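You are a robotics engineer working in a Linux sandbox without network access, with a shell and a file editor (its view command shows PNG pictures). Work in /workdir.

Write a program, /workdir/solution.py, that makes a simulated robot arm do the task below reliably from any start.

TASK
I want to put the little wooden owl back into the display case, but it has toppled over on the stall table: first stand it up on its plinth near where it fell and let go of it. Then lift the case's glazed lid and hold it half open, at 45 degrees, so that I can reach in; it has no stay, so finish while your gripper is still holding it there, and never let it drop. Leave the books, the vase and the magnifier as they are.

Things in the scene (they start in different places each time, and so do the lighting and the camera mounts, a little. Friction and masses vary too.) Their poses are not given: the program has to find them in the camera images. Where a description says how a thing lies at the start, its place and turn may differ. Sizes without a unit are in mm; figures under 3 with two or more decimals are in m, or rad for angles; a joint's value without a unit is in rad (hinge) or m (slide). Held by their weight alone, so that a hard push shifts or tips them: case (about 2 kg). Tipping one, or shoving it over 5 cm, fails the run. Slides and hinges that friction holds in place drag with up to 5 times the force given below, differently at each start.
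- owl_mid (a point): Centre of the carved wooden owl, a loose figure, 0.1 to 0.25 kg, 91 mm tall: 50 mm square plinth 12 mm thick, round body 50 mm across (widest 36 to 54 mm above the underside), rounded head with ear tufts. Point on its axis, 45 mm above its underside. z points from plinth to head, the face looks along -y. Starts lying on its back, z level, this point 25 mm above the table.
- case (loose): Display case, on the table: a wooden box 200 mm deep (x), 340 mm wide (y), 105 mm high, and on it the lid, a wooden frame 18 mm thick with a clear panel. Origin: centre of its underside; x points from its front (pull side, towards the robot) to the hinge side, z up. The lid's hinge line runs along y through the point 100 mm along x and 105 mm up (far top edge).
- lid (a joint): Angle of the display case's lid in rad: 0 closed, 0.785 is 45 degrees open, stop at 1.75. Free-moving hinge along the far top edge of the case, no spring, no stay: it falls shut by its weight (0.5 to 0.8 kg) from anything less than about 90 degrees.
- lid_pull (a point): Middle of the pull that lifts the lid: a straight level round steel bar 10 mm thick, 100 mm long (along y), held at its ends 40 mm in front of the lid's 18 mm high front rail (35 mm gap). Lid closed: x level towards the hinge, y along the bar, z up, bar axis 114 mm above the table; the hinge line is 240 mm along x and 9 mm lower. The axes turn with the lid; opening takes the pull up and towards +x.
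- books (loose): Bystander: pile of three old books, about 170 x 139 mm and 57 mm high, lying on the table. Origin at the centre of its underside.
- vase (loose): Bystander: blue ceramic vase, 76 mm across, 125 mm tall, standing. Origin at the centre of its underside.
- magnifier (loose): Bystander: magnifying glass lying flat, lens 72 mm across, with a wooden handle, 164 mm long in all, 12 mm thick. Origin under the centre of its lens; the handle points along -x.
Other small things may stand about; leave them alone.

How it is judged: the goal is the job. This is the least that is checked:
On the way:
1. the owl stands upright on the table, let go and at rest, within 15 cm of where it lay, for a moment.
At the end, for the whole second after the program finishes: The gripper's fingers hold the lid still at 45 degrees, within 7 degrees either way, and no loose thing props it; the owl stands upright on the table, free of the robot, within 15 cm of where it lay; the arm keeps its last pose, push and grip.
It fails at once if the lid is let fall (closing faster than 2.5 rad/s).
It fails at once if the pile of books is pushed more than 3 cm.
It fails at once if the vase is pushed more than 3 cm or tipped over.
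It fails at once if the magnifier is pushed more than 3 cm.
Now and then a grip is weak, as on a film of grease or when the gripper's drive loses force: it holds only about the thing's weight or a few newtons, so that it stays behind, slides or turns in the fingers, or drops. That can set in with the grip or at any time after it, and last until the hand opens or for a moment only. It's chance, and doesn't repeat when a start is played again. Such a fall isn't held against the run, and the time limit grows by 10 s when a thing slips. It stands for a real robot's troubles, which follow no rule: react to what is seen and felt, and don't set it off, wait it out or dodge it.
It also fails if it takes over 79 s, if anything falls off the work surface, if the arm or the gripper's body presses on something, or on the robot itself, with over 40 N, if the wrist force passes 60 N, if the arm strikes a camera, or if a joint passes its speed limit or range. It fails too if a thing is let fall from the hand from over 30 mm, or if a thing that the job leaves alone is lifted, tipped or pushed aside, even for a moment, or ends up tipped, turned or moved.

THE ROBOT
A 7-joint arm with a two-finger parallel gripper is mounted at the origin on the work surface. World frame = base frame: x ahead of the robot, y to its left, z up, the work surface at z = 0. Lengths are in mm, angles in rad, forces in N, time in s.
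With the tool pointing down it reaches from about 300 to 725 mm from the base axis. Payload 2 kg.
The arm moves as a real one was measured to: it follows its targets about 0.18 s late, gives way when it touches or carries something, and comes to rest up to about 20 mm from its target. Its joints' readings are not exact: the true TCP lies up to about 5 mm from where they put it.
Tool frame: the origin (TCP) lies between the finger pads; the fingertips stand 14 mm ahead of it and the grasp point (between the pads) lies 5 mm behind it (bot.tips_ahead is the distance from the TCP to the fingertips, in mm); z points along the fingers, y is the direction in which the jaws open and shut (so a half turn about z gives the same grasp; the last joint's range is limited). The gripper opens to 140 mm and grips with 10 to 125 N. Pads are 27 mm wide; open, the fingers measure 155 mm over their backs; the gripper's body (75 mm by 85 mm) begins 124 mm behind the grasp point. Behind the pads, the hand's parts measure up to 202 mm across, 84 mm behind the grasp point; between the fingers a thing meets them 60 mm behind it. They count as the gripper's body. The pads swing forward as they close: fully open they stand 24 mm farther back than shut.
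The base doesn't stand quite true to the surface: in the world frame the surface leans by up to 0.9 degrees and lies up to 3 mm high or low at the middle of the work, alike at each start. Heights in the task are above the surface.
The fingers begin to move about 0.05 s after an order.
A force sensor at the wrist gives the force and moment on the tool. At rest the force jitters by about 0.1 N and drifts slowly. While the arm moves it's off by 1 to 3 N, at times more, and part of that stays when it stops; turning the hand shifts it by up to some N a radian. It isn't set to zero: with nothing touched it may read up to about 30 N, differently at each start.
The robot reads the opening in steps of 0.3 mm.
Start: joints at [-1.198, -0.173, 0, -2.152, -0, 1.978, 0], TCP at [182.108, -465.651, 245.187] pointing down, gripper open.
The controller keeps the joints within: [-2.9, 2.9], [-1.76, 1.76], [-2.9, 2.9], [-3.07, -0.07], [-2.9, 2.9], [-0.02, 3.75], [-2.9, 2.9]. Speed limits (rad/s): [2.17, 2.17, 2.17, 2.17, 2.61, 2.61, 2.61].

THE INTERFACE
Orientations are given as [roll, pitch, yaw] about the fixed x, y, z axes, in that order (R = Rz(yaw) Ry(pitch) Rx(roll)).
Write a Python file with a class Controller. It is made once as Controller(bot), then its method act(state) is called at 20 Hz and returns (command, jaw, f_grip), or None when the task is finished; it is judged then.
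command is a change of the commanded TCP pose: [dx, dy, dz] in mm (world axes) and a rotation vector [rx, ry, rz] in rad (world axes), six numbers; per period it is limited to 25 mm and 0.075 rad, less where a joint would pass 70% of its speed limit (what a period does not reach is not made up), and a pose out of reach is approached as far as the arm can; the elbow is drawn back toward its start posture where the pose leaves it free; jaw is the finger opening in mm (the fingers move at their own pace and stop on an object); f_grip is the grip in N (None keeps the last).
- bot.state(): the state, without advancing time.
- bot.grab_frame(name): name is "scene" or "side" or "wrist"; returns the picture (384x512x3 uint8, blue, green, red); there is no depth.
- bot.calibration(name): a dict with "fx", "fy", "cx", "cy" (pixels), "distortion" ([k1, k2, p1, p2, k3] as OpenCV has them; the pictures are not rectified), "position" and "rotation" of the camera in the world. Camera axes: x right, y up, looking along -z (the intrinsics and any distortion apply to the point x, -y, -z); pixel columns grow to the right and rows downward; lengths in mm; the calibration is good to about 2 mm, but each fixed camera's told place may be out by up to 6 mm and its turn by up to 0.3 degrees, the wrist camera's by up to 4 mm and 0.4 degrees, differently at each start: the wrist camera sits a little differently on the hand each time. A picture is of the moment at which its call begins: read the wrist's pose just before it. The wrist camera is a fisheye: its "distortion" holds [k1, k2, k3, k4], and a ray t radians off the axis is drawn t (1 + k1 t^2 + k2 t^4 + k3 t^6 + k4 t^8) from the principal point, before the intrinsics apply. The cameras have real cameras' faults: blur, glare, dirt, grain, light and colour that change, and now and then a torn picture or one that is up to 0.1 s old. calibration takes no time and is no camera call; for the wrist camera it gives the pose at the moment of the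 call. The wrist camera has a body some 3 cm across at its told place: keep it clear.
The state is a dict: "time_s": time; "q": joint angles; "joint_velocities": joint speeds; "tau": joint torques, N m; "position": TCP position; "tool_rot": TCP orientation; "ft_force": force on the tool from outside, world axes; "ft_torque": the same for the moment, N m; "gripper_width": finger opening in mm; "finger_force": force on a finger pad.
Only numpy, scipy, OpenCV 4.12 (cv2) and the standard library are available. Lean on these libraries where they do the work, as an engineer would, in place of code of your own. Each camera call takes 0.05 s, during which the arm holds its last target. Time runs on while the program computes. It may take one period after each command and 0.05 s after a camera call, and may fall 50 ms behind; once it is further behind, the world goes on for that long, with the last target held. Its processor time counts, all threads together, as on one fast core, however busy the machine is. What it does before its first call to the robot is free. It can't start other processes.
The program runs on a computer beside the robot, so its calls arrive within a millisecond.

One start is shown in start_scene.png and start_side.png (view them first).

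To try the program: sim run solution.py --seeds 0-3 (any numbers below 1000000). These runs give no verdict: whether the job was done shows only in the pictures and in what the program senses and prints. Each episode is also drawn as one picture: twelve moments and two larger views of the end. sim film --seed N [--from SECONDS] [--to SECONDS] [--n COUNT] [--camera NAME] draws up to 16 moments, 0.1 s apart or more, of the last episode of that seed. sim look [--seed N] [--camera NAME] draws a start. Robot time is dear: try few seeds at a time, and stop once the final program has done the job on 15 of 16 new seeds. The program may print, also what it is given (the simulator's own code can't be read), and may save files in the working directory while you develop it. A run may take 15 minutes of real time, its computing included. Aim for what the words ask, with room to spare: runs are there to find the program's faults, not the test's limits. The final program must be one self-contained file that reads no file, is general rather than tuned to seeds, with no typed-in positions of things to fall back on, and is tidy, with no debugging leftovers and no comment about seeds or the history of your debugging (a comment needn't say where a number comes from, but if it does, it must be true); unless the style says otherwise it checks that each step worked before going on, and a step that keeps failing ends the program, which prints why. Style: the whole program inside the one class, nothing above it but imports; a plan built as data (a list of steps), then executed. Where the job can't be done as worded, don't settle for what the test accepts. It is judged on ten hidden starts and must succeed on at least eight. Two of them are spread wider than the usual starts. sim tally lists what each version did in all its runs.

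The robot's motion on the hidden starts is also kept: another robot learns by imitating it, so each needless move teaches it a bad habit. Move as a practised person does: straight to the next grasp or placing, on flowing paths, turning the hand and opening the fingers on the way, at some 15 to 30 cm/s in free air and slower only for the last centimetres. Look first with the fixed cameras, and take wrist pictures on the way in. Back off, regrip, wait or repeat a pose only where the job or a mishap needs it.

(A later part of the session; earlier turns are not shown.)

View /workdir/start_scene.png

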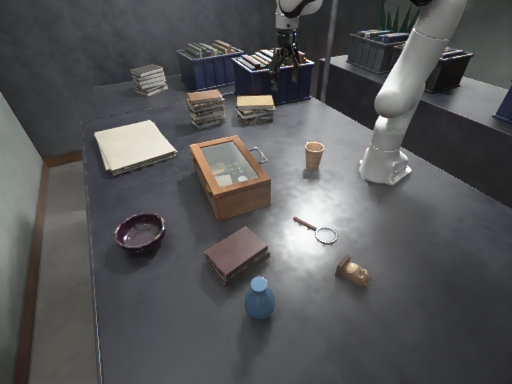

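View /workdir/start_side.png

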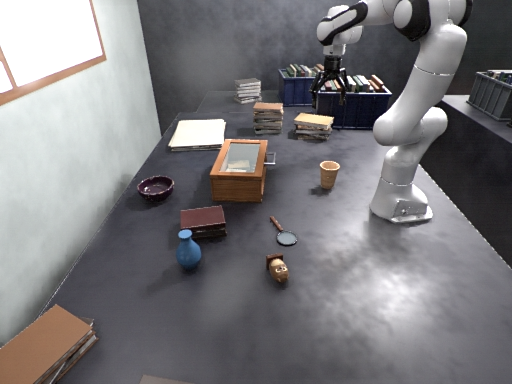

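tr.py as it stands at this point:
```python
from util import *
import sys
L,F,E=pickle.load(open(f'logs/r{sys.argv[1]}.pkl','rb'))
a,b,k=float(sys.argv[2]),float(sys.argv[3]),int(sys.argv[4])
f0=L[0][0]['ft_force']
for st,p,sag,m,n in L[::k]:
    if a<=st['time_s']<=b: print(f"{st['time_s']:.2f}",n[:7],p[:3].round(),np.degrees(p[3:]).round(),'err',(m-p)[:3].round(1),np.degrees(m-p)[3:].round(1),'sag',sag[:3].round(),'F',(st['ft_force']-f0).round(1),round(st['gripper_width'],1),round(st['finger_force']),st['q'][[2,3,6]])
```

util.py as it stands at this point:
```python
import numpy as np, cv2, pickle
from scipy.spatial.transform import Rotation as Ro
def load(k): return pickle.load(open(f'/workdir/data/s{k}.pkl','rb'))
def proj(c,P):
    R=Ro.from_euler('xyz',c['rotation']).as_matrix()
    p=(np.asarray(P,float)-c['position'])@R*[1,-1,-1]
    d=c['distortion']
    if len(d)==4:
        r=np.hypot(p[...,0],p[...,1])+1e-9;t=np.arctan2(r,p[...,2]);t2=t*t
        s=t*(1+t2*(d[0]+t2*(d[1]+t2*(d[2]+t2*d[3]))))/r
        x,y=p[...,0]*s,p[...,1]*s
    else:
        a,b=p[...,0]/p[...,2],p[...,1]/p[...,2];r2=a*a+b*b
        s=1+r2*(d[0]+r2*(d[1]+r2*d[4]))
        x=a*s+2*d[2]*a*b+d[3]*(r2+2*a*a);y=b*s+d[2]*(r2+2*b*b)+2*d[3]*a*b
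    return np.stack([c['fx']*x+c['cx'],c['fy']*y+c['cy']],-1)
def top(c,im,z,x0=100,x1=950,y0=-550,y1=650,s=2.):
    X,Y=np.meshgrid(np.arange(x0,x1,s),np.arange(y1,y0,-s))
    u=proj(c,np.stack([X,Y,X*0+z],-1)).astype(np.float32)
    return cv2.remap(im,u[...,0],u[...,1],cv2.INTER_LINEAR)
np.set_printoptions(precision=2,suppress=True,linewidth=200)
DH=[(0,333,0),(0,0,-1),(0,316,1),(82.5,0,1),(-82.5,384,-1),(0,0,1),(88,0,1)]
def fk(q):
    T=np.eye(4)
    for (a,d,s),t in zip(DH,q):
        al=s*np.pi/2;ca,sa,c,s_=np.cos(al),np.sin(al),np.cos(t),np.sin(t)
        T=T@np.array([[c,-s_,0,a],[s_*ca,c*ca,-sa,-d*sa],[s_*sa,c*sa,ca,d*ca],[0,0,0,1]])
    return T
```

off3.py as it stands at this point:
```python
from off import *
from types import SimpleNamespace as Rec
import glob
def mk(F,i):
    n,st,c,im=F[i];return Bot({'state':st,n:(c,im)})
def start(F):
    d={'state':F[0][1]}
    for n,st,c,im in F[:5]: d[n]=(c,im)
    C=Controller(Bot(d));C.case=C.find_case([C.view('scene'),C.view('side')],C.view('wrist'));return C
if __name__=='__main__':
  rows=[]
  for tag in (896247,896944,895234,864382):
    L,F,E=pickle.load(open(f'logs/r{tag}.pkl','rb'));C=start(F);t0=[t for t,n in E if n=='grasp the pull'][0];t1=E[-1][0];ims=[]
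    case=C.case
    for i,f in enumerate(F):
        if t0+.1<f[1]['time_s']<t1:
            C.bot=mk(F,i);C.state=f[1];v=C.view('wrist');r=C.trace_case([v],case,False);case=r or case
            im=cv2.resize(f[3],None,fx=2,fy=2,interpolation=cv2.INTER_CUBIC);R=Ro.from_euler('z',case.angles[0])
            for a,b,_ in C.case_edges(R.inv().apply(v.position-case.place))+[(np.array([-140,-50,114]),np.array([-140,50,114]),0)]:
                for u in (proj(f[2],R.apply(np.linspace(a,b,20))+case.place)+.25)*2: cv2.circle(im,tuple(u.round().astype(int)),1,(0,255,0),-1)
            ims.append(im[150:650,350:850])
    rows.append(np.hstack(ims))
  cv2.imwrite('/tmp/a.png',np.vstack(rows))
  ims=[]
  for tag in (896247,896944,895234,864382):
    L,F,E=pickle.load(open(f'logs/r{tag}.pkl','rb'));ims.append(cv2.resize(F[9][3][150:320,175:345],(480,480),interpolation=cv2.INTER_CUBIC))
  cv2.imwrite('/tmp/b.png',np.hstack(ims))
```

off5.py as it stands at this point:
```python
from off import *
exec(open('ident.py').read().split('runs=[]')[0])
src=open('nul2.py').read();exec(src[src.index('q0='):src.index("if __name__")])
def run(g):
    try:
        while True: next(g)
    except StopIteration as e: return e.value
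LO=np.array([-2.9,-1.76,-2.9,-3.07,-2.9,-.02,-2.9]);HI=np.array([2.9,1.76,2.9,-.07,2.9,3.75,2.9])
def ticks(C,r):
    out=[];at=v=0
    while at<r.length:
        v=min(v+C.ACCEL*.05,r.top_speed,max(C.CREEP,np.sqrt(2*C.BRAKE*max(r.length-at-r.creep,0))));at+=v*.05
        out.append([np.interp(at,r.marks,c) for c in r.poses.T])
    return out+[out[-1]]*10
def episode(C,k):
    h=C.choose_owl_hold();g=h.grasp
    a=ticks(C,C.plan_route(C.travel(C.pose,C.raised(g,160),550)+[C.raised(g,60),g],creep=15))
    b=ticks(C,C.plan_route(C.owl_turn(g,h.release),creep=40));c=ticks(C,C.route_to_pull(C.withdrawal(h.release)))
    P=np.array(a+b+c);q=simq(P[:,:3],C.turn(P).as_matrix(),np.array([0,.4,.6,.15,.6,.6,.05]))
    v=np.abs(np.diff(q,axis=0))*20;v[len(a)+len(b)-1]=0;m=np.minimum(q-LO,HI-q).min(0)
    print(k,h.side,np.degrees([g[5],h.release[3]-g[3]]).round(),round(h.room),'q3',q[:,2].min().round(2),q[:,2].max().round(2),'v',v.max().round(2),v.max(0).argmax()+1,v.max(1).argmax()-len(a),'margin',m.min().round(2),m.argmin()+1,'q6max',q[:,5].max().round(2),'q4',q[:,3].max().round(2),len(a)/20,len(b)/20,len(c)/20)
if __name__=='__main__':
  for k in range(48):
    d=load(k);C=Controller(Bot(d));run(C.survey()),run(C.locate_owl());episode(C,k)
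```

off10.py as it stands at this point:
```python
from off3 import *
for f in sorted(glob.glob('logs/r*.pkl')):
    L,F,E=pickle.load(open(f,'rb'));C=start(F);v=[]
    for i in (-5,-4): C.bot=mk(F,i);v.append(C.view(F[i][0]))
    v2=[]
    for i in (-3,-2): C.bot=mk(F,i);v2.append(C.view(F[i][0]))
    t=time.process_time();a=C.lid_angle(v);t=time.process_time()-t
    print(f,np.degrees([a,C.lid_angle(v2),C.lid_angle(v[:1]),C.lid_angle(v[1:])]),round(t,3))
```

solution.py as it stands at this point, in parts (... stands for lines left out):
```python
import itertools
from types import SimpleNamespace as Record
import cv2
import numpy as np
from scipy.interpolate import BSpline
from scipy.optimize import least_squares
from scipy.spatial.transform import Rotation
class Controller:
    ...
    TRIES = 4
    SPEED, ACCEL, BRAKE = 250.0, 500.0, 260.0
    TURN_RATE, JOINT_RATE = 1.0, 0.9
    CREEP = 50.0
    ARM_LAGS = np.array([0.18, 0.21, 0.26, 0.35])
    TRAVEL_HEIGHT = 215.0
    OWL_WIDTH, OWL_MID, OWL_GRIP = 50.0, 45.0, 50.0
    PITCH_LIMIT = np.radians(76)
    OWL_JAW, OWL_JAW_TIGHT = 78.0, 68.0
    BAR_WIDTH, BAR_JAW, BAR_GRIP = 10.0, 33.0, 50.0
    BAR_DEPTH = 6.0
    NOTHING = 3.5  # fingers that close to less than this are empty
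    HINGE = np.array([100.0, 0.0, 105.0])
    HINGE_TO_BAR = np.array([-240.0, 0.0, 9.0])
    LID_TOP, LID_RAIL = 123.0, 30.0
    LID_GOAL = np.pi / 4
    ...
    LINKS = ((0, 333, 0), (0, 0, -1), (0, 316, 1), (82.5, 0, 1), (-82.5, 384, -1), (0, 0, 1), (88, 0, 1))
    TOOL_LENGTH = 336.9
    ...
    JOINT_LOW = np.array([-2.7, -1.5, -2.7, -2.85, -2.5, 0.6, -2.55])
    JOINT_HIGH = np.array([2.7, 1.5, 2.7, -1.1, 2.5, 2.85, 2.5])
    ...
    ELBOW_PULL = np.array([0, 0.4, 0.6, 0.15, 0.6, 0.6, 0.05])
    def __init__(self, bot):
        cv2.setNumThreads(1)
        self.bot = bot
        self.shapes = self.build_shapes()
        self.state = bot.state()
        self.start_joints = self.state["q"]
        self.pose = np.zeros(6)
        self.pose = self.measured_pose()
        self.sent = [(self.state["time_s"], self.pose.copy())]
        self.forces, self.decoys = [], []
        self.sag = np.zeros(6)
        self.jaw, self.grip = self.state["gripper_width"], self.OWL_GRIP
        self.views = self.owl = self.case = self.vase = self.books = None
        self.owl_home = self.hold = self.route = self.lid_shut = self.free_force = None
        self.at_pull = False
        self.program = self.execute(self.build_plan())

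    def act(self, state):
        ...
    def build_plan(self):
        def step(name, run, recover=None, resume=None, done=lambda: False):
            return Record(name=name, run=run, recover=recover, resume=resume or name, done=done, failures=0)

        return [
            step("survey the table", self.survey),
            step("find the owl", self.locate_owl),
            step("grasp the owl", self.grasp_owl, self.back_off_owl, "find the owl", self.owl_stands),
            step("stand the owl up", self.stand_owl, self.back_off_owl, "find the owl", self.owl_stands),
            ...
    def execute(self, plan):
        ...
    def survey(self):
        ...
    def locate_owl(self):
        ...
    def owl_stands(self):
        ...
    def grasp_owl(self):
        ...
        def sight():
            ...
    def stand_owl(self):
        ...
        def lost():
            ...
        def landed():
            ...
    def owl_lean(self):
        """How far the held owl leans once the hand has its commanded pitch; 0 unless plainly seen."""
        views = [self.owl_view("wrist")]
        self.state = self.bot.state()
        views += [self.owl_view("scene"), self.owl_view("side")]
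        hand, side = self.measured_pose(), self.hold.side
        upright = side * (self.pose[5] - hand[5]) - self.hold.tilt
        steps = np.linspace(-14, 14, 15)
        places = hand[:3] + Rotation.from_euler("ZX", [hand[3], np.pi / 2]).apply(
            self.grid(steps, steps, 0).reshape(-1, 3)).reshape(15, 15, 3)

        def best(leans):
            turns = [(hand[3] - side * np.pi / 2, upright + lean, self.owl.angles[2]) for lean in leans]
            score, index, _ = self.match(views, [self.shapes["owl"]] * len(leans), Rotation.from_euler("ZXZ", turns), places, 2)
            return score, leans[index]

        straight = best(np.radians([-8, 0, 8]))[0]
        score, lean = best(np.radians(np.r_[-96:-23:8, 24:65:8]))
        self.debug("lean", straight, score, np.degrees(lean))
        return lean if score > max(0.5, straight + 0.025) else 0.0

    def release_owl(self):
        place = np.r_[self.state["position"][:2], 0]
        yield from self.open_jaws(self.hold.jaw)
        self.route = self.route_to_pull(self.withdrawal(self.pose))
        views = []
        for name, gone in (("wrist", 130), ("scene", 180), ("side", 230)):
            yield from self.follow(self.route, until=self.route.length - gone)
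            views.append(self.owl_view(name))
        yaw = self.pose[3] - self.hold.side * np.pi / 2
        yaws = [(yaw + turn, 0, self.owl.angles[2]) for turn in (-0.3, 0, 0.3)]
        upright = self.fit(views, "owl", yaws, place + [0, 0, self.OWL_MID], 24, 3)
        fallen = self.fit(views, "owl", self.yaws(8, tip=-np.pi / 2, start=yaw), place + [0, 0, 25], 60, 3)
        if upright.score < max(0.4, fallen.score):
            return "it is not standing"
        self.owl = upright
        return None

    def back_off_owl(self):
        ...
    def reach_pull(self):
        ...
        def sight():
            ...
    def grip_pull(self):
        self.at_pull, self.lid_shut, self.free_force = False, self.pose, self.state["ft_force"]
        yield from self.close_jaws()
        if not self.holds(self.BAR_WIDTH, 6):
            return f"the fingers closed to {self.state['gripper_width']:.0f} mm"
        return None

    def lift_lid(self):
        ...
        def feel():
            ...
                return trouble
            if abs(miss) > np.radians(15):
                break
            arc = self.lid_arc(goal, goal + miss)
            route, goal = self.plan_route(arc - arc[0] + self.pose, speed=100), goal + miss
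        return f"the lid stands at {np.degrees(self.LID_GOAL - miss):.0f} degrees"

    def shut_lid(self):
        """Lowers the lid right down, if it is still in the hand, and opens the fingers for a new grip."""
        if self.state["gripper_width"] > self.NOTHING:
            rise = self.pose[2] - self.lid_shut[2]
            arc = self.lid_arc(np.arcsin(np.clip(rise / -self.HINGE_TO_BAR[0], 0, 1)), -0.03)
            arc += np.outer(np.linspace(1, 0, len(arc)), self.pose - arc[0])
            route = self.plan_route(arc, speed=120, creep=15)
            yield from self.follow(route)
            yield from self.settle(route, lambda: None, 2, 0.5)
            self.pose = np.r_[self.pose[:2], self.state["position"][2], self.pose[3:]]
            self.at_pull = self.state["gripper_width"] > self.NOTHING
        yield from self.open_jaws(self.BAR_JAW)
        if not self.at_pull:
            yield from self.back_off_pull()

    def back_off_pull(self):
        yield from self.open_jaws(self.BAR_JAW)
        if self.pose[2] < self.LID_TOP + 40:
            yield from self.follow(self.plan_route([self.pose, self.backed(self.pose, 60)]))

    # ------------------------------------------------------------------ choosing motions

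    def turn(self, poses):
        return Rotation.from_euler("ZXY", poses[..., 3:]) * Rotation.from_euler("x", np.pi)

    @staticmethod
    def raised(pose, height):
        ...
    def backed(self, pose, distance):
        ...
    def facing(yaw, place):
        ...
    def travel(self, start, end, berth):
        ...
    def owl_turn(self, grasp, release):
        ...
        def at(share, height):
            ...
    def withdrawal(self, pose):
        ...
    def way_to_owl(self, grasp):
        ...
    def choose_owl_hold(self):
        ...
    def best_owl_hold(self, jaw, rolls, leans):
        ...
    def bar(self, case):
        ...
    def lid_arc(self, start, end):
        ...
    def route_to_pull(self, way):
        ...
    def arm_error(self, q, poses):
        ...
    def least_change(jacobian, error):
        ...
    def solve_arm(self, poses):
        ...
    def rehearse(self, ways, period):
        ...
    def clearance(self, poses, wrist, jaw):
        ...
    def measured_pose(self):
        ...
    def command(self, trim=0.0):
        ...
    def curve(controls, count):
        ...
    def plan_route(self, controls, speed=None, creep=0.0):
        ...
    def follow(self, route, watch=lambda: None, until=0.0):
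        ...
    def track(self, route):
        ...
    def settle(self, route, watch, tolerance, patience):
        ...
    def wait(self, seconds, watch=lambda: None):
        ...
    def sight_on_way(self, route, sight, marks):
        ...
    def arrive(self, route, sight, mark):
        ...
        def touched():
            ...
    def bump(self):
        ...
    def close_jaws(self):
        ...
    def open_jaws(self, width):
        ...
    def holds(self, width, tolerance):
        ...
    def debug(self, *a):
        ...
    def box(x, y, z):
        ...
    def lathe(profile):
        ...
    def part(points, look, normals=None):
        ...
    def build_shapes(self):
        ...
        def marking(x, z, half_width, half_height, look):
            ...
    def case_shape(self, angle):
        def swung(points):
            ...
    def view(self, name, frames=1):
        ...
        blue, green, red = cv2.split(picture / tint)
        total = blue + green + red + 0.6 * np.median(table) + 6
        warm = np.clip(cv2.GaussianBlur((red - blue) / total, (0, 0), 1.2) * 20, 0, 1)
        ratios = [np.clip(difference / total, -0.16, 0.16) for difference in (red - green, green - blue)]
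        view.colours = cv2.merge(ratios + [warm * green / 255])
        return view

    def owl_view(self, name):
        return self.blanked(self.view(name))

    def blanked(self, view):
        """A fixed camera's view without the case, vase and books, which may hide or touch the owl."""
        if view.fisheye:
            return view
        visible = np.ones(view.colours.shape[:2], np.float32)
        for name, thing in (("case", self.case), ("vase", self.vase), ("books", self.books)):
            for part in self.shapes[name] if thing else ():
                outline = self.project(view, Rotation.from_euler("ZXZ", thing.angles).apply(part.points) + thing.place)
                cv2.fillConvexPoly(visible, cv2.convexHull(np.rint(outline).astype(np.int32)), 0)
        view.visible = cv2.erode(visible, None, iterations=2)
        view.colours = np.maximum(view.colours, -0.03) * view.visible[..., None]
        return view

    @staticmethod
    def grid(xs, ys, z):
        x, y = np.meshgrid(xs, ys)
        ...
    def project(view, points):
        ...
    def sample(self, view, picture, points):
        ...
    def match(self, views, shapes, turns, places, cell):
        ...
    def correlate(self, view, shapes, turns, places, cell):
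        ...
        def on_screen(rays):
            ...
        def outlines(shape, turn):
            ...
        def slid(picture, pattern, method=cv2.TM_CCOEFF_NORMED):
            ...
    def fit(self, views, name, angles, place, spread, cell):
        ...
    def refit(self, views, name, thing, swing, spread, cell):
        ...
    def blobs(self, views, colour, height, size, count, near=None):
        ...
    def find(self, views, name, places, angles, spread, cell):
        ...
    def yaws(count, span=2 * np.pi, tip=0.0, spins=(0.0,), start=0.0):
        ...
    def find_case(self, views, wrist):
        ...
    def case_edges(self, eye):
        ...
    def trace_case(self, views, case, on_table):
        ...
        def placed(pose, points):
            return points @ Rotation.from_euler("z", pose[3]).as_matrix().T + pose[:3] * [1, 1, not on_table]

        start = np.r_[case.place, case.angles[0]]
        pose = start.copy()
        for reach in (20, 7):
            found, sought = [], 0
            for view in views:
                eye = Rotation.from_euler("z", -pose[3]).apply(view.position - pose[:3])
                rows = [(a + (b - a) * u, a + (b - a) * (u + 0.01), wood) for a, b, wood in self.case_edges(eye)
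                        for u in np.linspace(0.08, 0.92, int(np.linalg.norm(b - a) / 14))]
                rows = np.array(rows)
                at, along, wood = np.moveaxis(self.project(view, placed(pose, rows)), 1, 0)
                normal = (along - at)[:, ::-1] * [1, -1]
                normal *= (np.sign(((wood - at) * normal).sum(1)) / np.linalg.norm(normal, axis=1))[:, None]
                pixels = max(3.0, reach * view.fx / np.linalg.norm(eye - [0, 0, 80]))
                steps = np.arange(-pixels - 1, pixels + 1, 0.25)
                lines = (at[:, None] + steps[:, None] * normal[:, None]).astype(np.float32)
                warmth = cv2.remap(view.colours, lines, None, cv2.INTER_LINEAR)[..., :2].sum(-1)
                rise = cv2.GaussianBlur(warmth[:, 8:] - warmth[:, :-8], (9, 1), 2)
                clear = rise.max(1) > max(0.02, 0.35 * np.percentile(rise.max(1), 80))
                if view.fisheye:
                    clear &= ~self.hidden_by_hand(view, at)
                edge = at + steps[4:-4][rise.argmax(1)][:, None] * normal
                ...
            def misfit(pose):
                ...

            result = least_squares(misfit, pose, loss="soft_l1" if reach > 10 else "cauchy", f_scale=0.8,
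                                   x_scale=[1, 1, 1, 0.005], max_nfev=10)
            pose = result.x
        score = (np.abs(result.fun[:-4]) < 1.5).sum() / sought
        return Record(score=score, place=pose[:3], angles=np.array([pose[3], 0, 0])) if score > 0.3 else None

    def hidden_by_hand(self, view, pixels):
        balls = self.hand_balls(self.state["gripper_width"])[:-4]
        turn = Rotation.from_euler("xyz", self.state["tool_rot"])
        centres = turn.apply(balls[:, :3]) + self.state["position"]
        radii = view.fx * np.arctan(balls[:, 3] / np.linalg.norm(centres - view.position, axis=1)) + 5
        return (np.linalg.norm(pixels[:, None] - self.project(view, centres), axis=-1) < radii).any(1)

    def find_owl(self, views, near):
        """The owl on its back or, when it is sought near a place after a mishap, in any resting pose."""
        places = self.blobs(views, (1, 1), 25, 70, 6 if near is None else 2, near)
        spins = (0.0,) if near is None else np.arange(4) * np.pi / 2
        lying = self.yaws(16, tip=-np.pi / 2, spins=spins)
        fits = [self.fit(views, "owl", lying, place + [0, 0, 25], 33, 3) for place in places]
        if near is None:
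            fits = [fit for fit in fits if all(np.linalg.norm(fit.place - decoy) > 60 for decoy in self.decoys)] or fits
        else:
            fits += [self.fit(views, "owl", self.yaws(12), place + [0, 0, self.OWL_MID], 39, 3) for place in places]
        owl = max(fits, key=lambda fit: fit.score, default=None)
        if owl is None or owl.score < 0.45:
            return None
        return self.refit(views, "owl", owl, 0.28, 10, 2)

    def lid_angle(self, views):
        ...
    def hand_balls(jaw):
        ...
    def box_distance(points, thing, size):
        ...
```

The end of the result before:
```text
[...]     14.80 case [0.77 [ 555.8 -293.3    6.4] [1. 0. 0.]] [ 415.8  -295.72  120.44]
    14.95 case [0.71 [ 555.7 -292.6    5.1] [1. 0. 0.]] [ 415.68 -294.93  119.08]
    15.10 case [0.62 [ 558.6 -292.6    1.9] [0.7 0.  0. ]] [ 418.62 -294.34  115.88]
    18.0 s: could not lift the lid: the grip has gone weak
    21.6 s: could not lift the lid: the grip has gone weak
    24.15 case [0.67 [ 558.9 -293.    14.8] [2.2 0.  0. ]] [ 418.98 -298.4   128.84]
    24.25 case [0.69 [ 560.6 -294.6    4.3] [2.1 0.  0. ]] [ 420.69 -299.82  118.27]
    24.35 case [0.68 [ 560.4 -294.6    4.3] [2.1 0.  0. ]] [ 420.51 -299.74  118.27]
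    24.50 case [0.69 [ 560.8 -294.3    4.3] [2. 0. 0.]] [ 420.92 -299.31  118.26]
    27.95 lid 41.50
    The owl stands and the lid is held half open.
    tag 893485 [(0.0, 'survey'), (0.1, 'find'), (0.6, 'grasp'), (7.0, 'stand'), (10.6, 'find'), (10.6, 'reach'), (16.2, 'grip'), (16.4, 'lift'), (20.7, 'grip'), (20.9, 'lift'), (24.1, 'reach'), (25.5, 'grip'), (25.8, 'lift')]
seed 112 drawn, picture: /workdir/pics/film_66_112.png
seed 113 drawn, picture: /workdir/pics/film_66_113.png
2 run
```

```bash
cd /workdir; python3 tr.py 885144 23 30 3 | cut -c1-175; python3 tr.py 893485 25.5 28.5 3| cut -c1-175; python3 - <<'E'
from util import *
L,F,E=pickle.load(open('logs/r885144.pkl','rb'))
f=[x for x in F if 15.9<x[1]['time_s']<16.3]
p=[l for l in L if l[0]['time_s']<16.1][-1][3][:3]
cv2.imwrite('/tmp/a.png',np.hstack([cv2.resize(cv2.getRectSubPix(x[3],(100,100),tuple(map(float,proj(x[2],p)))),(500,500),interpolation=cv2.INTER_CUBIC) for x in f]))
E
```

View /tmp/a.png

View /workdir/pics/film_66_113.png

```text
23.13 lift th [ 458. -213.  264.] [-119.   16.    0.] err [-19.4   6.4 -22.3] [ 0.   1.2 -0.2] sag [ 7.  4. 15.] F [ 2.1 -3.4 -5.9] 6.8 48 [-0.06 -2.56  1.7 ]
23.28 lift th [ 466. -218.  273.] [-119.   16.    0.] err [-19.9   7.4 -17.2] [-0.1  0.7 -0.2] sag [ 9.  4. 14.] F [ 1.4 -2.8 -6.3] 6.8 49 [-0.06 -2.5   1.7 ]
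23.43 lift th [ 471. -221.  279.] [-119.   16.    0.] err [-16.9   5.8 -11.7] [-0.1  0.  -0.3] sag [12.  4. 14.] F [-1.6 -2.  -2.6] 6.8 49 [-0.06 -2.44  1.69]
23.58 lift th [ 467. -218.  273.] [-119.   16.    0.] err [-4.6 -0.5  2.3] [-0.1 -0.4 -0.3] sag [14.  4. 14.] F [-2.5 -2.1 -2.2] 6.8 49 [-0.06 -2.39  1.69]
23.73 lift th [ 457. -213.  261.] [-119.   16.    0.] err [10.5 -7.2 17.3] [-0.1 -0.4 -0.1] sag [15.  4. 13.] F [-2.2 -1.7 -0.2] 6.8 49 [-0.06 -2.37  1.68]
23.88 lift th [ 447. -207.  247.] [-119.   16.    0.] err [ 18.4 -10.2  26.7] [ 0.  -0.9 -0.2] sag [14.  4. 11.] F [-2.3 -1.6  0.7] 6.8 49 [-0.05 -2.38  1.68]
24.03 lift th [ 438. -203.  232.] [-119.   16.    0.] err [ 21.2 -10.3  30.1] [ 0.2 -1.5 -0.1] sag [11.  5.  9.] F [-3.5 -2.   1.7] 6.8 49 [-0.05 -2.41  1.68]
24.18 lift th [ 430. -198.  216.] [-119.   16.    0.] err [23.1 -9.5 31.4] [ 0.4 -0.7  0.1] sag [7. 6. 6.] F [-2.5 -1.6  1.5] 6.8 49 [-0.05 -2.47  1.68]
24.33 lift th [ 423. -194.  200.] [-119.   16.    0.] err [21.  -7.9 31.3] [0.5 0.2 0.3] sag [4. 6. 4.] F [-0.  -1.3  0.9] 6.8 49 [-0.05 -2.55  1.68]
24.48 lift th [ 417. -191.  184.] [-119.   16.    0.] err [17.9 -6.1 30. ] [0.5 0.8 0.4] sag [1. 6. 3.] F [ 0.7 -2.6  1.4] 6.8 49 [-0.04 -2.62  1.68]
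24.63 lift th [ 412. -188.  167.] [-119.   16.    0.] err [14.8 -4.6 28.8] [0.7 1.  0.3] sag [-2.  6.  3.] F [ 2.9 -2.  -1.5] 6.8 49 [-0.04 -2.68  1.68]
24.78 lift th [ 409. -186.  149.] [-119.   16.    0.] err [11.7 -3.2 30.2] [0.7 0.9 0.3] sag [-4.  6.  3.] F [ 2.7 -3.3 -2. ] 6.8 49 [-0.03 -2.72  1.68]
24.93 lift th [ 406. -185.  134.] [-119.   16.    0.] err [ 7.3 -1.2 30.8] [0.7 0.9 0.3] sag [-4.  5.  1.] F [ 4.  -3.6 -0.2] 6.8 49 [-0.03 -2.77  1.69]
25.08 lift th [ 405. -185.  125.] [-119.   16.    0.] err [ 2.9  1.1 25.5] [0.6 0.9 0.3] sag [-4.  4. -2.] F [ 3.5 -3.3 -0.1] 6.8 49 [-0.02 -2.8   1.69]
25.23 lift th [ 405. -184.  117.] [-119.   16.    0.] err [ 0.5  2.4 19.1] [0.4 0.7 0.3] sag [-4.  3. -4.] F [ 3.1 -1.3 -2.7] 6.8 49 [-0.02 -2.82  1.69]
25.38 lift th [ 404. -184.  110.] [-119.   16.    0.] err [-0.1  2.6 15.2] [0.3 0.2 0.2] sag [-4.  2. -5.] F [ 2.  -1.1 -0.9] 6.8 49 [-0.01 -2.83  1.7 ]
25.53 lift th [ 404. -184.  106.] [-119.   16.    0.] err [ 0.6  2.3 11.5] [0.2 0.1 0.2] sag [-4.  0. -6.] F [-1.4  1.4  8.5] 6.8 50 [-0.01 -2.83  1.7 ]
25.68 lift th [ 404. -184.  106.] [-119.   16.    0.] err [ 0.7  2.3 11.4] [0.2 0.1 0.1] sag [ -4.  -0. -11.] F [-3.9  2.4 12.5] 6.8 50 [-0.   -2.83  1.7 ]
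25.83 lift th [ 404. -184.  106.] [-119.   16.    0.] err [ 0.9  2.1 11.3] [0.1 0.2 0.1] sag [ -4.  -1. -15.] F [-4.8  3.4 15.2] 6.8 51 [-0.   -2.83  1.7 ]
25.98 lift th [ 404. -184.  106.] [-119.   16.    0.] err [ 2.   1.3 11.3] [0.1 0.7 0.2] sag [ -5.  -2. -20.] F [-5.1  3.7 16.8] 6.8 51 [-0.   -2.84  1.7 ]
26.13 lift th [ 404. -184.  118.] [-119.   16.    0.] err [ 2.1  0.5 -2.1] [-0.1  0.7  0.2] sag [ -5.  -2. -20.] F [ 0.7 -0.3  1.6] 16.8 0 [ 0.   -2.84  1.7 ]
26.28 grip th [ 404. -184.  118.] [-119.   16.    0.] err [ -2.3  -0.5 -12.4] [-0.5 -0.2  0.1] sag [ -5.  -2. -20.] F [ 4.2 -2.4  5. ] 23.3 3 [ 0.   -2.84  1.71]
26.43 lift th [ 404. -184.  119.] [-119.   16.    0.] err [  2.   -2.8 -11.3] [-0.5  0.4  0.2] sag [ -6.  -1. -17.] F [ 0.8 -1.6  5.4] 7.4 49 [ 0.   -2.84  1.71]
26.58 lift th [ 405. -184.  130.] [-119.   16.    0.] err [ -0.5  -1.7 -24.7] [-0.5  0.1  0.2] sag [ -6.   0. -11.] F [ 0.7 -0.6 -0.8] 29.8 0 [ 0.   -2.84  1.71]
26.73 lift th [ 407. -186.  151.] [-119.   16.    0.] err [ -6.9   1.  -47. ] [-0.5 -0.7  0.1] sag [-4.  0. -4.] F [ 0.4 -0.6 -1.3] 32.9 0 [ 0.   -2.84  1.71]
26.88 lift th [ 412. -188.  173.] [-119.   16.    0.] err [-10.9   2.  -55.7] [-0.6 -1.2 -0.1] sag [-2.  1.  5.] F [-0.  -1.8 -1.3] 32.9 0 [ 0.   -2.81  1.71]
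27.03 lift th [ 415. -190.  186.] [-119.   16.    0.] err [ -8.1  -0.5 -38.3] [-0.7 -0.7 -0.3] sag [-1.  3.  9.] F [ 0.5  0.5 -0.5] 32.9 0 [ 0.   -2.77  1.71]
27.18 lift th [ 412. -188.  175.] [-119.   16.    0.] err [ 1.4 -5.4  4.8] [-0.7  0.3 -0.4] sag [-2.  5.  7.] F [ 0.8 -3.2  2.4] 32.9 0 [ 0.   -2.72  1.71]
27.33 lift th [ 409. -186.  158.] [-119.   16.    0.] err [ 6.9 -6.4 32.8] [-0.5  1.  -0.4] sag [-2.  6.  3.] F [ 0.6 -0.9  2.2] 10.8 0 [ 0.   -2.72  1.71]
27.48 lift th [ 406. -185.  142.] [-119.   16.    0.] err [ 0.9 -2.3 35.9] [-0.3 -0.3 -0.5] sag [-0.  6. -0.] F [-0.1 -1.7  0.7] 0.0 0 [ 0.   -2.74  1.71]
27.63 lift th [ 405. -184.  131.] [-119.   16.    0.] err [-3.6  0.9 26.2] [-0.2 -0.8 -0.4] sag [ 3.  4. -2.] F [ 0.2 -1.9 -0.2] 0.0 0 [ 0.   -2.78  1.71]
27.78 lift th [ 404. -184.  124.] [-119.   16.    0.] err [-3.6  2.2 15. ] [-0.1 -0.6 -0.3] sag [ 4.  3. -2.] F [ 0.3 -0.1 -1.1] 0.0 0 [ 0.   -2.81  1.71]
27.93 lift th [ 404. -184.  116.] [-119.   16.    0.] err [ 0.4  1.1 18.9] [-0.   0.1 -0.1] sag [ 4.  3. -5.] F [-6.8  2.4 14.7] 0.0 9 [ 0.   -2.81  1.71]
28.08 lift th [ 404. -184.  110.] [-119.   16.    0.] err [ 2.9  0.3 24.4] [-0.   0.6 -0. ] sag [  3.   3. -11.] F [-5.2  1.  14.2] 0.0 7 [ 0.   -2.82  1.71]
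28.23 lift th [ 404. -184.  110.] [-119.   16.    0.] err [ 7.6 -1.1 24. ] [0.  1.7 0.2] sag [ -0.   3. -19.] F [-5.8  1.8 21.4] 0.0 11 [ 0.   -2.82  1.71]
28.38 lift th [ 404. -184.  110.] [-119.   16.    0.] err [11.7 -2.7 23.7] [0.  2.5 0.3] sag [ -6.   4. -23.] F [-7.   3.  26.4] 0.0 14 [ 0.   -2.82  1.7 ]
28.53 lift th [ 404. -184.  110.] [-119.   16.    0.] err [12.4 -3.  23.6] [0.  2.6 0.3] sag [-11.   6. -24.] F [-6.7  3.1 27.8] 0.0 14 [ 0.   -2.82  1.7 ]
28.68 lift th [ 404. -184.  134.] [-119.   16.    0.] err [12.4 -3.   0. ] [0.1 2.6 0.3] sag [-12.   6. -25.] F [-6.6  3.4 27.7] 0.0 14 [ 0.   -2.82  1.7 ]
28.83 lift th [ 404. -184.  134.] [-119.   16.    0.] err [ 3.8  0.1 -7.8] [0.1 0.7 0.1] sag [-12.   6. -25.] F [ 3.5 -1.8  6.9] 32.4 4 [-0.   -2.82  1.7 ]
28.98 lift th [ 402. -183.  141.] [-119.   16.    0.] err [  5.6  -1.2 -15.6] [0.1 0.6 0.1] sag [-15.   6. -21.] F [ 4.4 -1.8  6. ] 32.9 2 [-0.   -2.82  1.7 ]
29.13 lift th [ 398. -180.  159.] [-119.   16.    0.] err [  8.7  -3.3 -32.8] [0.1 0.1 0.1] sag [-16.   6. -17.] F [ 6.3 -2.8  2. ] 32.9 3 [-0.   -2.82  1.7 ]
29.28 lift th [ 394. -178.  175.] [-119.   16.    0.] err [  4.3  -3.1 -47.5] [ 0.  -2.  -0.2] sag [-14.   6.  -9.] F [ 3.4 -2.5 -1.7] 32.9 1 [-0.  -2.8  1.7]
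29.43 lift th [ 391. -177.  186.] [-119.   16.    0.] err [ -3.7  -1.3 -45.4] [-0.1 -3.4 -0.5] sag [-10.   5.   2.] F [-0.2 -0.7 -1.3] 32.9 0 [-0.   -2.79  1.7 ]
29.58 lift th [ 390. -176.  192.] [-119.   16.    0.] err [ -4.6  -1.7 -26.1] [-0.2 -2.3 -0.4] sag [-7.  5.  7.] F [ 0.3 -2.1  1. ] 32.9 0 [-0.   -2.79  1.69]
29.83 reach t [ 400. -178.  163.] [-118.   16.    0.] err [-14.4   1.   33. ] [-1.   0.4 -0.2] sag [-4.  6.  3.] F [ 0.5 -1.1  1.4] 32.9 0 [-0.   -2.79  1.69]
25.60 grip th [ 422. -300.  112.] [ 92. -16.   0.] err [-1.7  0.4  1.6] [-0.   0.  -0.1] sag [ 9. -4.  2.] F [-3.1 -3.4 -0.6] 23.0 0 [-0.1  -2.53 -2.57]
25.75 lift th [ 422. -300.  114.] [ 92. -16.   0.] err [3.6 0.3 2.6] [ 0.1 -0.5  0.2] sag [ 8. -4.  1.] F [-5.5 -3.   3.1] 6.8 52 [-0.09 -2.52 -2.57]
25.90 lift th [ 423. -300.  125.] [ 92. -16.   0.] err [ 2.7  0.3 -8.6] [ 0.1 -0.5  0.2] sag [ 6. -4. -1.] F [-5.2 -2.7  3. ] 6.8 52 [-0.09 -2.52 -2.57]
26.05 lift th [ 426. -300.  146.] [ 92. -16.   0.] err [  0.    0.1 -29.5] [ 0.1 -0.5  0.2] sag [ 5. -4. -0.] F [-5.8 -1.8  0. ] 6.8 51 [-0.09 -2.52 -2.57]
26.20 lift th [ 431. -299.  168.] [ 92. -16.   0.] err [ -4.8  -0.2 -48.8] [ 0.5 -0.2  0.1] sag [ 4. -4.  6.] F [-4.1 -3.4 -4.8] 6.8 51 [-0.09 -2.52 -2.57]
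26.35 lift th [ 438. -299.  189.] [ 92. -16.   0.] err [-10.4  -0.9 -54.6] [ 0.5  0.5 -0.3] sag [ 4. -4. 15.] F [-4.  -2.4 -6. ] 6.8 51 [-0.09 -2.48 -2.54]
26.50 lift th [ 447. -299.  210.] [ 92. -16.   0.] err [-14.4  -1.3 -47.3] [ 0.5  0.6 -0.5] sag [ 5. -4. 19.] F [-5.2 -2.1 -5.7] 6.8 51 [-0.08 -2.44 -2.5 ]
26.65 lift th [ 458. -298.  230.] [ 92. -16.   0.] err [-15.9  -1.2 -35.6] [ 0.5  0.  -0.1] sag [ 4. -3. 19.] F [-3.1 -3.1 -4.7] 6.8 50 [-0.07 -2.39 -2.46]
26.80 lift th [ 471. -298.  248.] [ 92. -16.   0.] err [-16.9  -1.1 -27.8] [ 0.4 -0.6  0.3] sag [ 3. -3. 17.] F [-2.2 -3.5 -5.1] 6.8 49 [-0.06 -2.34 -2.43]
26.95 lift th [ 483. -298.  263.] [ 92. -16.   0.] err [-18.7  -0.7 -22.9] [ 0.3 -0.8  0.5] sag [ 2. -3. 15.] F [-0.7 -5.2 -7.5] 6.8 48 [-0.05 -2.3  -2.4 ]
27.10 lift th [ 493. -297.  272.] [ 92. -16.   0.] err [-18.8   0.2 -16.7] [ 0.1 -0.6  0.5] sag [ 2. -4. 15.] F [-1.  -4.4 -7.8] 6.5 48 [-0.03 -2.24 -2.37]
27.25 lift th [ 499. -297.  278.] [ 92. -16.   0.] err [-16.2   0.2 -11.5] [ 0.1 -0.1  0.2] sag [ 4. -4. 15.] F [-2.7 -4.  -5.6] 6.5 49 [-0.02 -2.19 -2.35]
27.40 lift th [ 500. -297.  279.] [ 92. -16.   0.] err [-11.    0.3  -5.5] [ 0.   0.3 -0.1] sag [ 7. -4. 15.] F [-4.9 -2.9 -5. ] 6.5 49 [-0.02 -2.15 -2.33]
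27.55 lift th [ 500. -297.  279.] [ 92. -16.   0.] err [-6.4  0.4 -0.6] [ 0.   0.5 -0.3] sag [ 9. -4. 15.] F [-5.2 -1.7 -3.1] 6.5 49 [-0.01 -2.13 -2.33]
27.70 lift th [ 500. -297.  279.] [ 92. -16.   0.] err [-5.1  0.4  0.8] [ 0.   0.5 -0.3] sag [11. -4. 15.] F [-5.9 -1.3 -3.1] 6.5 49 [-0.01 -2.12 -2.32]
27.85 lift th [ 500. -297.  279.] [ 92. -16.   0.] err [-4.2  0.5  1.7] [ 0.   0.5 -0.2] sag [13. -5. 14.] F [-6.2 -1.9 -2.2] 6.5 49 [-0.01 -2.12 -2.32]
28.18 lift th [ 500. -297.  279.] [ 92. -16.   0.] err [-4.   0.5  1.8] [ 0.   0.5 -0.2] sag [13. -5. 14.] F [-7.1 -2.  -1.8] 6.5 49 [-0.01 -2.12 -2.32]
```

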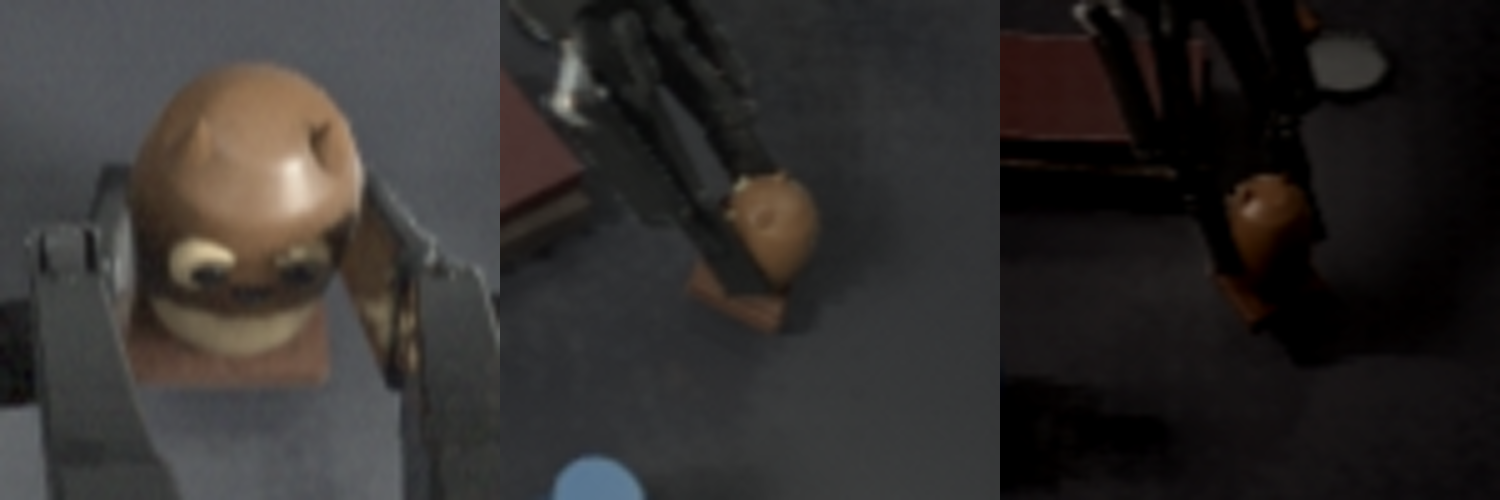

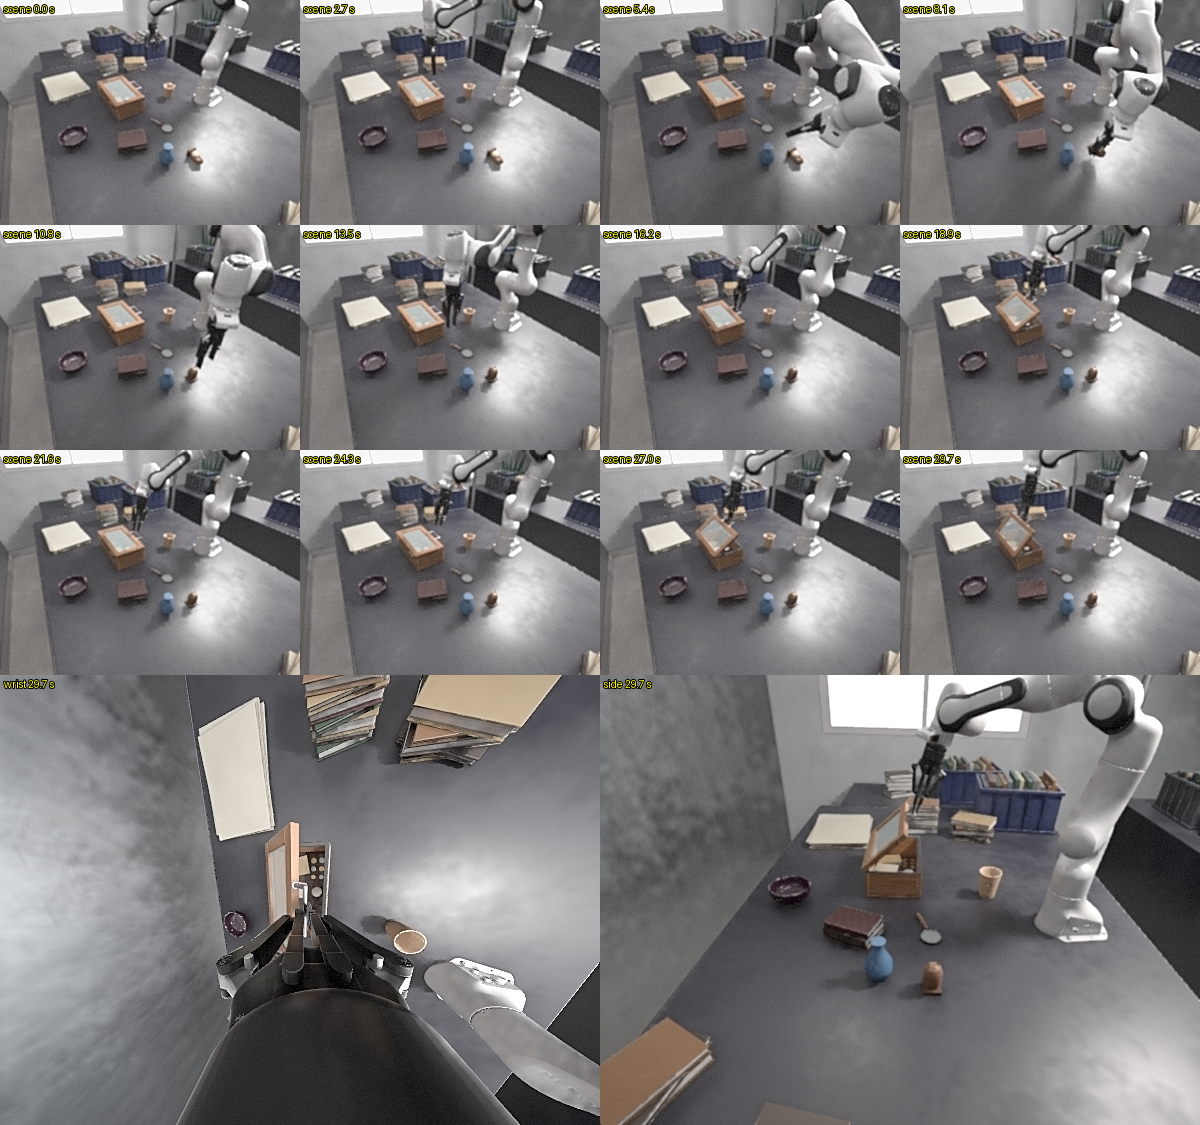

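```bash
cd /workdir; python3 - <<'E'
s=open('solution.py').read()
def rep(a,b,new):
    global s
    i=s.index(a);j=s.index(b,i);s=s[:i]+new+s[j:]
rep("    def shut_lid","    def back_off_pull",'''    def shut_lid(self):
        """Lowers the lid until it rests, if it is still in the hand, and opens the fingers for a new grip."""
        def down():
            if self.state["gripper_width"] < self.NOTHING:
                return "lost"
            low = self.state["position"][2] < self.lid_shut[2] + 25
            return "shut" if low and (self.state["ft_force"] - self.free_force)[2] > 5 else None

        if not down():
            rise = self.pose[2] - self.lid_shut[2]
            arc = self.lid_arc(np.arcsin(np.clip(rise / -self.HINGE_TO_BAR[0], 0, 1)), -0.06)
            arc += np.outer(np.linspace(1, 0, len(arc)), self.pose - arc[0])
            outcome = (yield from self.follow(self.plan_route(arc, speed=140, creep=25), down)) or (
                yield from self.wait(0.6, down))
            self.pose = np.r_[self.state["position"], self.pose[3:]]
            self.sag = self.free_sag.copy()
            self.at_pull = outcome != "lost"
        yield from self.open_jaws(self.BAR_JAW)
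        if not self.at_pull:
            yield from self.back_off_pull()

''')
s=s.replace('''        self.at_pull, self.lid_shut, self.free_force = False, self.pose, self.state["ft_force"]
''','''        self.at_pull, self.lid_shut = False, self.pose
        self.free_force, self.free_sag = self.state["ft_force"], self.sag.copy()
''').replace("self.lid_shut = self.free_force = None","self.lid_shut = self.free_force = self.free_sag = None")
s=s.replace('''        if not down():
            rise''','''        if down() != "lost":
            rise''')
s=s.replace('''        views = [self.owl_view("wrist")]
        self.state = self.bot.state()
        views += [self.owl_view("scene"), self.owl_view("side")]
''','''        views = [self.view("wrist")]
        self.state = self.bot.state()
        views += [self.blanked(self.view(name), fingers=True) for name in ("scene", "side")]
''').replace("views.append(self.owl_view(name))","views.append(self.blanked(self.view(name)))").replace("straight + 0.025","straight + 0.035")
rep("    def owl_view","    def blanked","")
s=s.replace("def blanked(self, view):","def blanked(self, view, fingers=False):")
s=s.replace('''        view.visible = cv2.erode(visible, None, iterations=2)
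''','''        view.visible = cv2.erode(visible, None, iterations=2)
        if fingers:
            reach = np.linalg.norm(self.state["position"] - view.position)
            for pixel, radius, distance in zip(*self.hand_discs(view)):
                if distance < reach:
                    cv2.circle(view.visible, np.rint(pixel).astype(int).tolist(), round(radius), 0, -1)
''').replace('''without the case, vase and books, which may hide or touch the owl."""''','''without the case, vase, books or fingers, which may hide or touch the owl."""''')
rep("    def hidden_by_hand","    def find_owl",'''    def hand_discs(self, view):
        """Where the gripper's balls show in a view: their pixels, radii and distances."""
        balls = self.hand_balls(self.state["gripper_width"])[:-4]
        centres = Rotation.from_euler("xyz", self.state["tool_rot"]).apply(balls[:, :3]) + self.state["position"]
        distances = np.linalg.norm(centres - view.position, axis=1)
        return self.project(view, centres), view.fx * np.arctan(balls[:, 3] / distances), distances

''')
s=s.replace("                    clear &= ~self.hidden_by_hand(view, at)\n","""                    discs, radii, _ = self.hand_discs(view)
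                    clear &= (np.linalg.norm(at[:, None] - discs, axis=-1) > radii + 5).all(1)
""")
open('solution.py','w').write(s)
E
cat > off11.py <<'E'
from off3 import *
from off5 import run
def first(F):
    d={'state':F[0][1]}
    for n,st,c,im in F[:5]: d[n]=(c,im)
    return d
ims=[]
for f in sorted(glob.glob('logs/r*.pkl')):
    L,F,E=pickle.load(open(f,'rb'))
    C=Controller(Bot(first(F)));run(C.survey());run(C.locate_owl())
    step=lambda t:[n for tt,n in E if tt<=t][-1]
    for i in range(len(F)-2):
        if [x[0] for x in F[i:i+3]]==['wrist','scene','side'] and step(F[i][1]['time_s'])=='stand the owl up' and F[i+2][1]['time_s']-F[i][1]['time_s']<.16:
            C.bot=Bot({'state':F[i+1][1],**{x[0]:x[2:] for x in F[i:i+3]}});C.pose=[l for l in L if l[0]['time_s']<=F[i][1]['time_s']-.01][-1][1]
            C.hold=Rec(side=1 if C.pose[3]>0 else -1,tilt=0);C.debug=lambda *a:print(f,np.array(a[1:]));C.owl_lean()
    if f[6:12] in('893485','861755','877299','885144'):
        v=[]
        for i in (-3,-2): C.bot=mk(F,i);v.append(C.view(F[i][0]))
        print('lid',np.degrees(C.lid_angle(v)))
        row=[]
        for i in(-3,-2):
            im=cv2.resize(F[i][3],None,fx=4,fy=4,interpolation=cv2.INTER_CUBIC);R=Ro.from_euler('z',C.case.angles[0])
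            for p in C.case_shape(np.pi/4): cv2.polylines(im,[cv2.convexHull(((proj(F[i][2],R.apply(p.points)+C.case.place)+.375)*4).astype(np.int32))],True,(0,255,0),1)
            row.append(cv2.getRectSubPix(im,(480,520),tuple(map(float,4*proj(F[i][2],C.case.place+[0,0,130])))))
        ims.append(np.vstack(row))
cv2.imwrite('/tmp/a.png',np.hstack(ims))
E
python3 off11.py
```

View /tmp/a.png

```text
logs/r858992.pkl [ 0.82  0.79 24.  ]
logs/r861755.pkl [ 0.78  0.75 24.  ]
lid 41.5
logs/r868704.pkl [ 0.73  0.74 24.  ]
logs/r877299.pkl [ 0.82  0.76 24.  ]
lid 43.0
logs/r878655.pkl [ 0.78  0.74 24.  ]
logs/r885144.pkl [ 0.7   0.71 32.  ]
lid 47.5
logs/r885727.pkl [  0.72   0.79 -40.  ]
logs/r885727.pkl [  0.72   0.8  -32.  ]
lid 43.0
```

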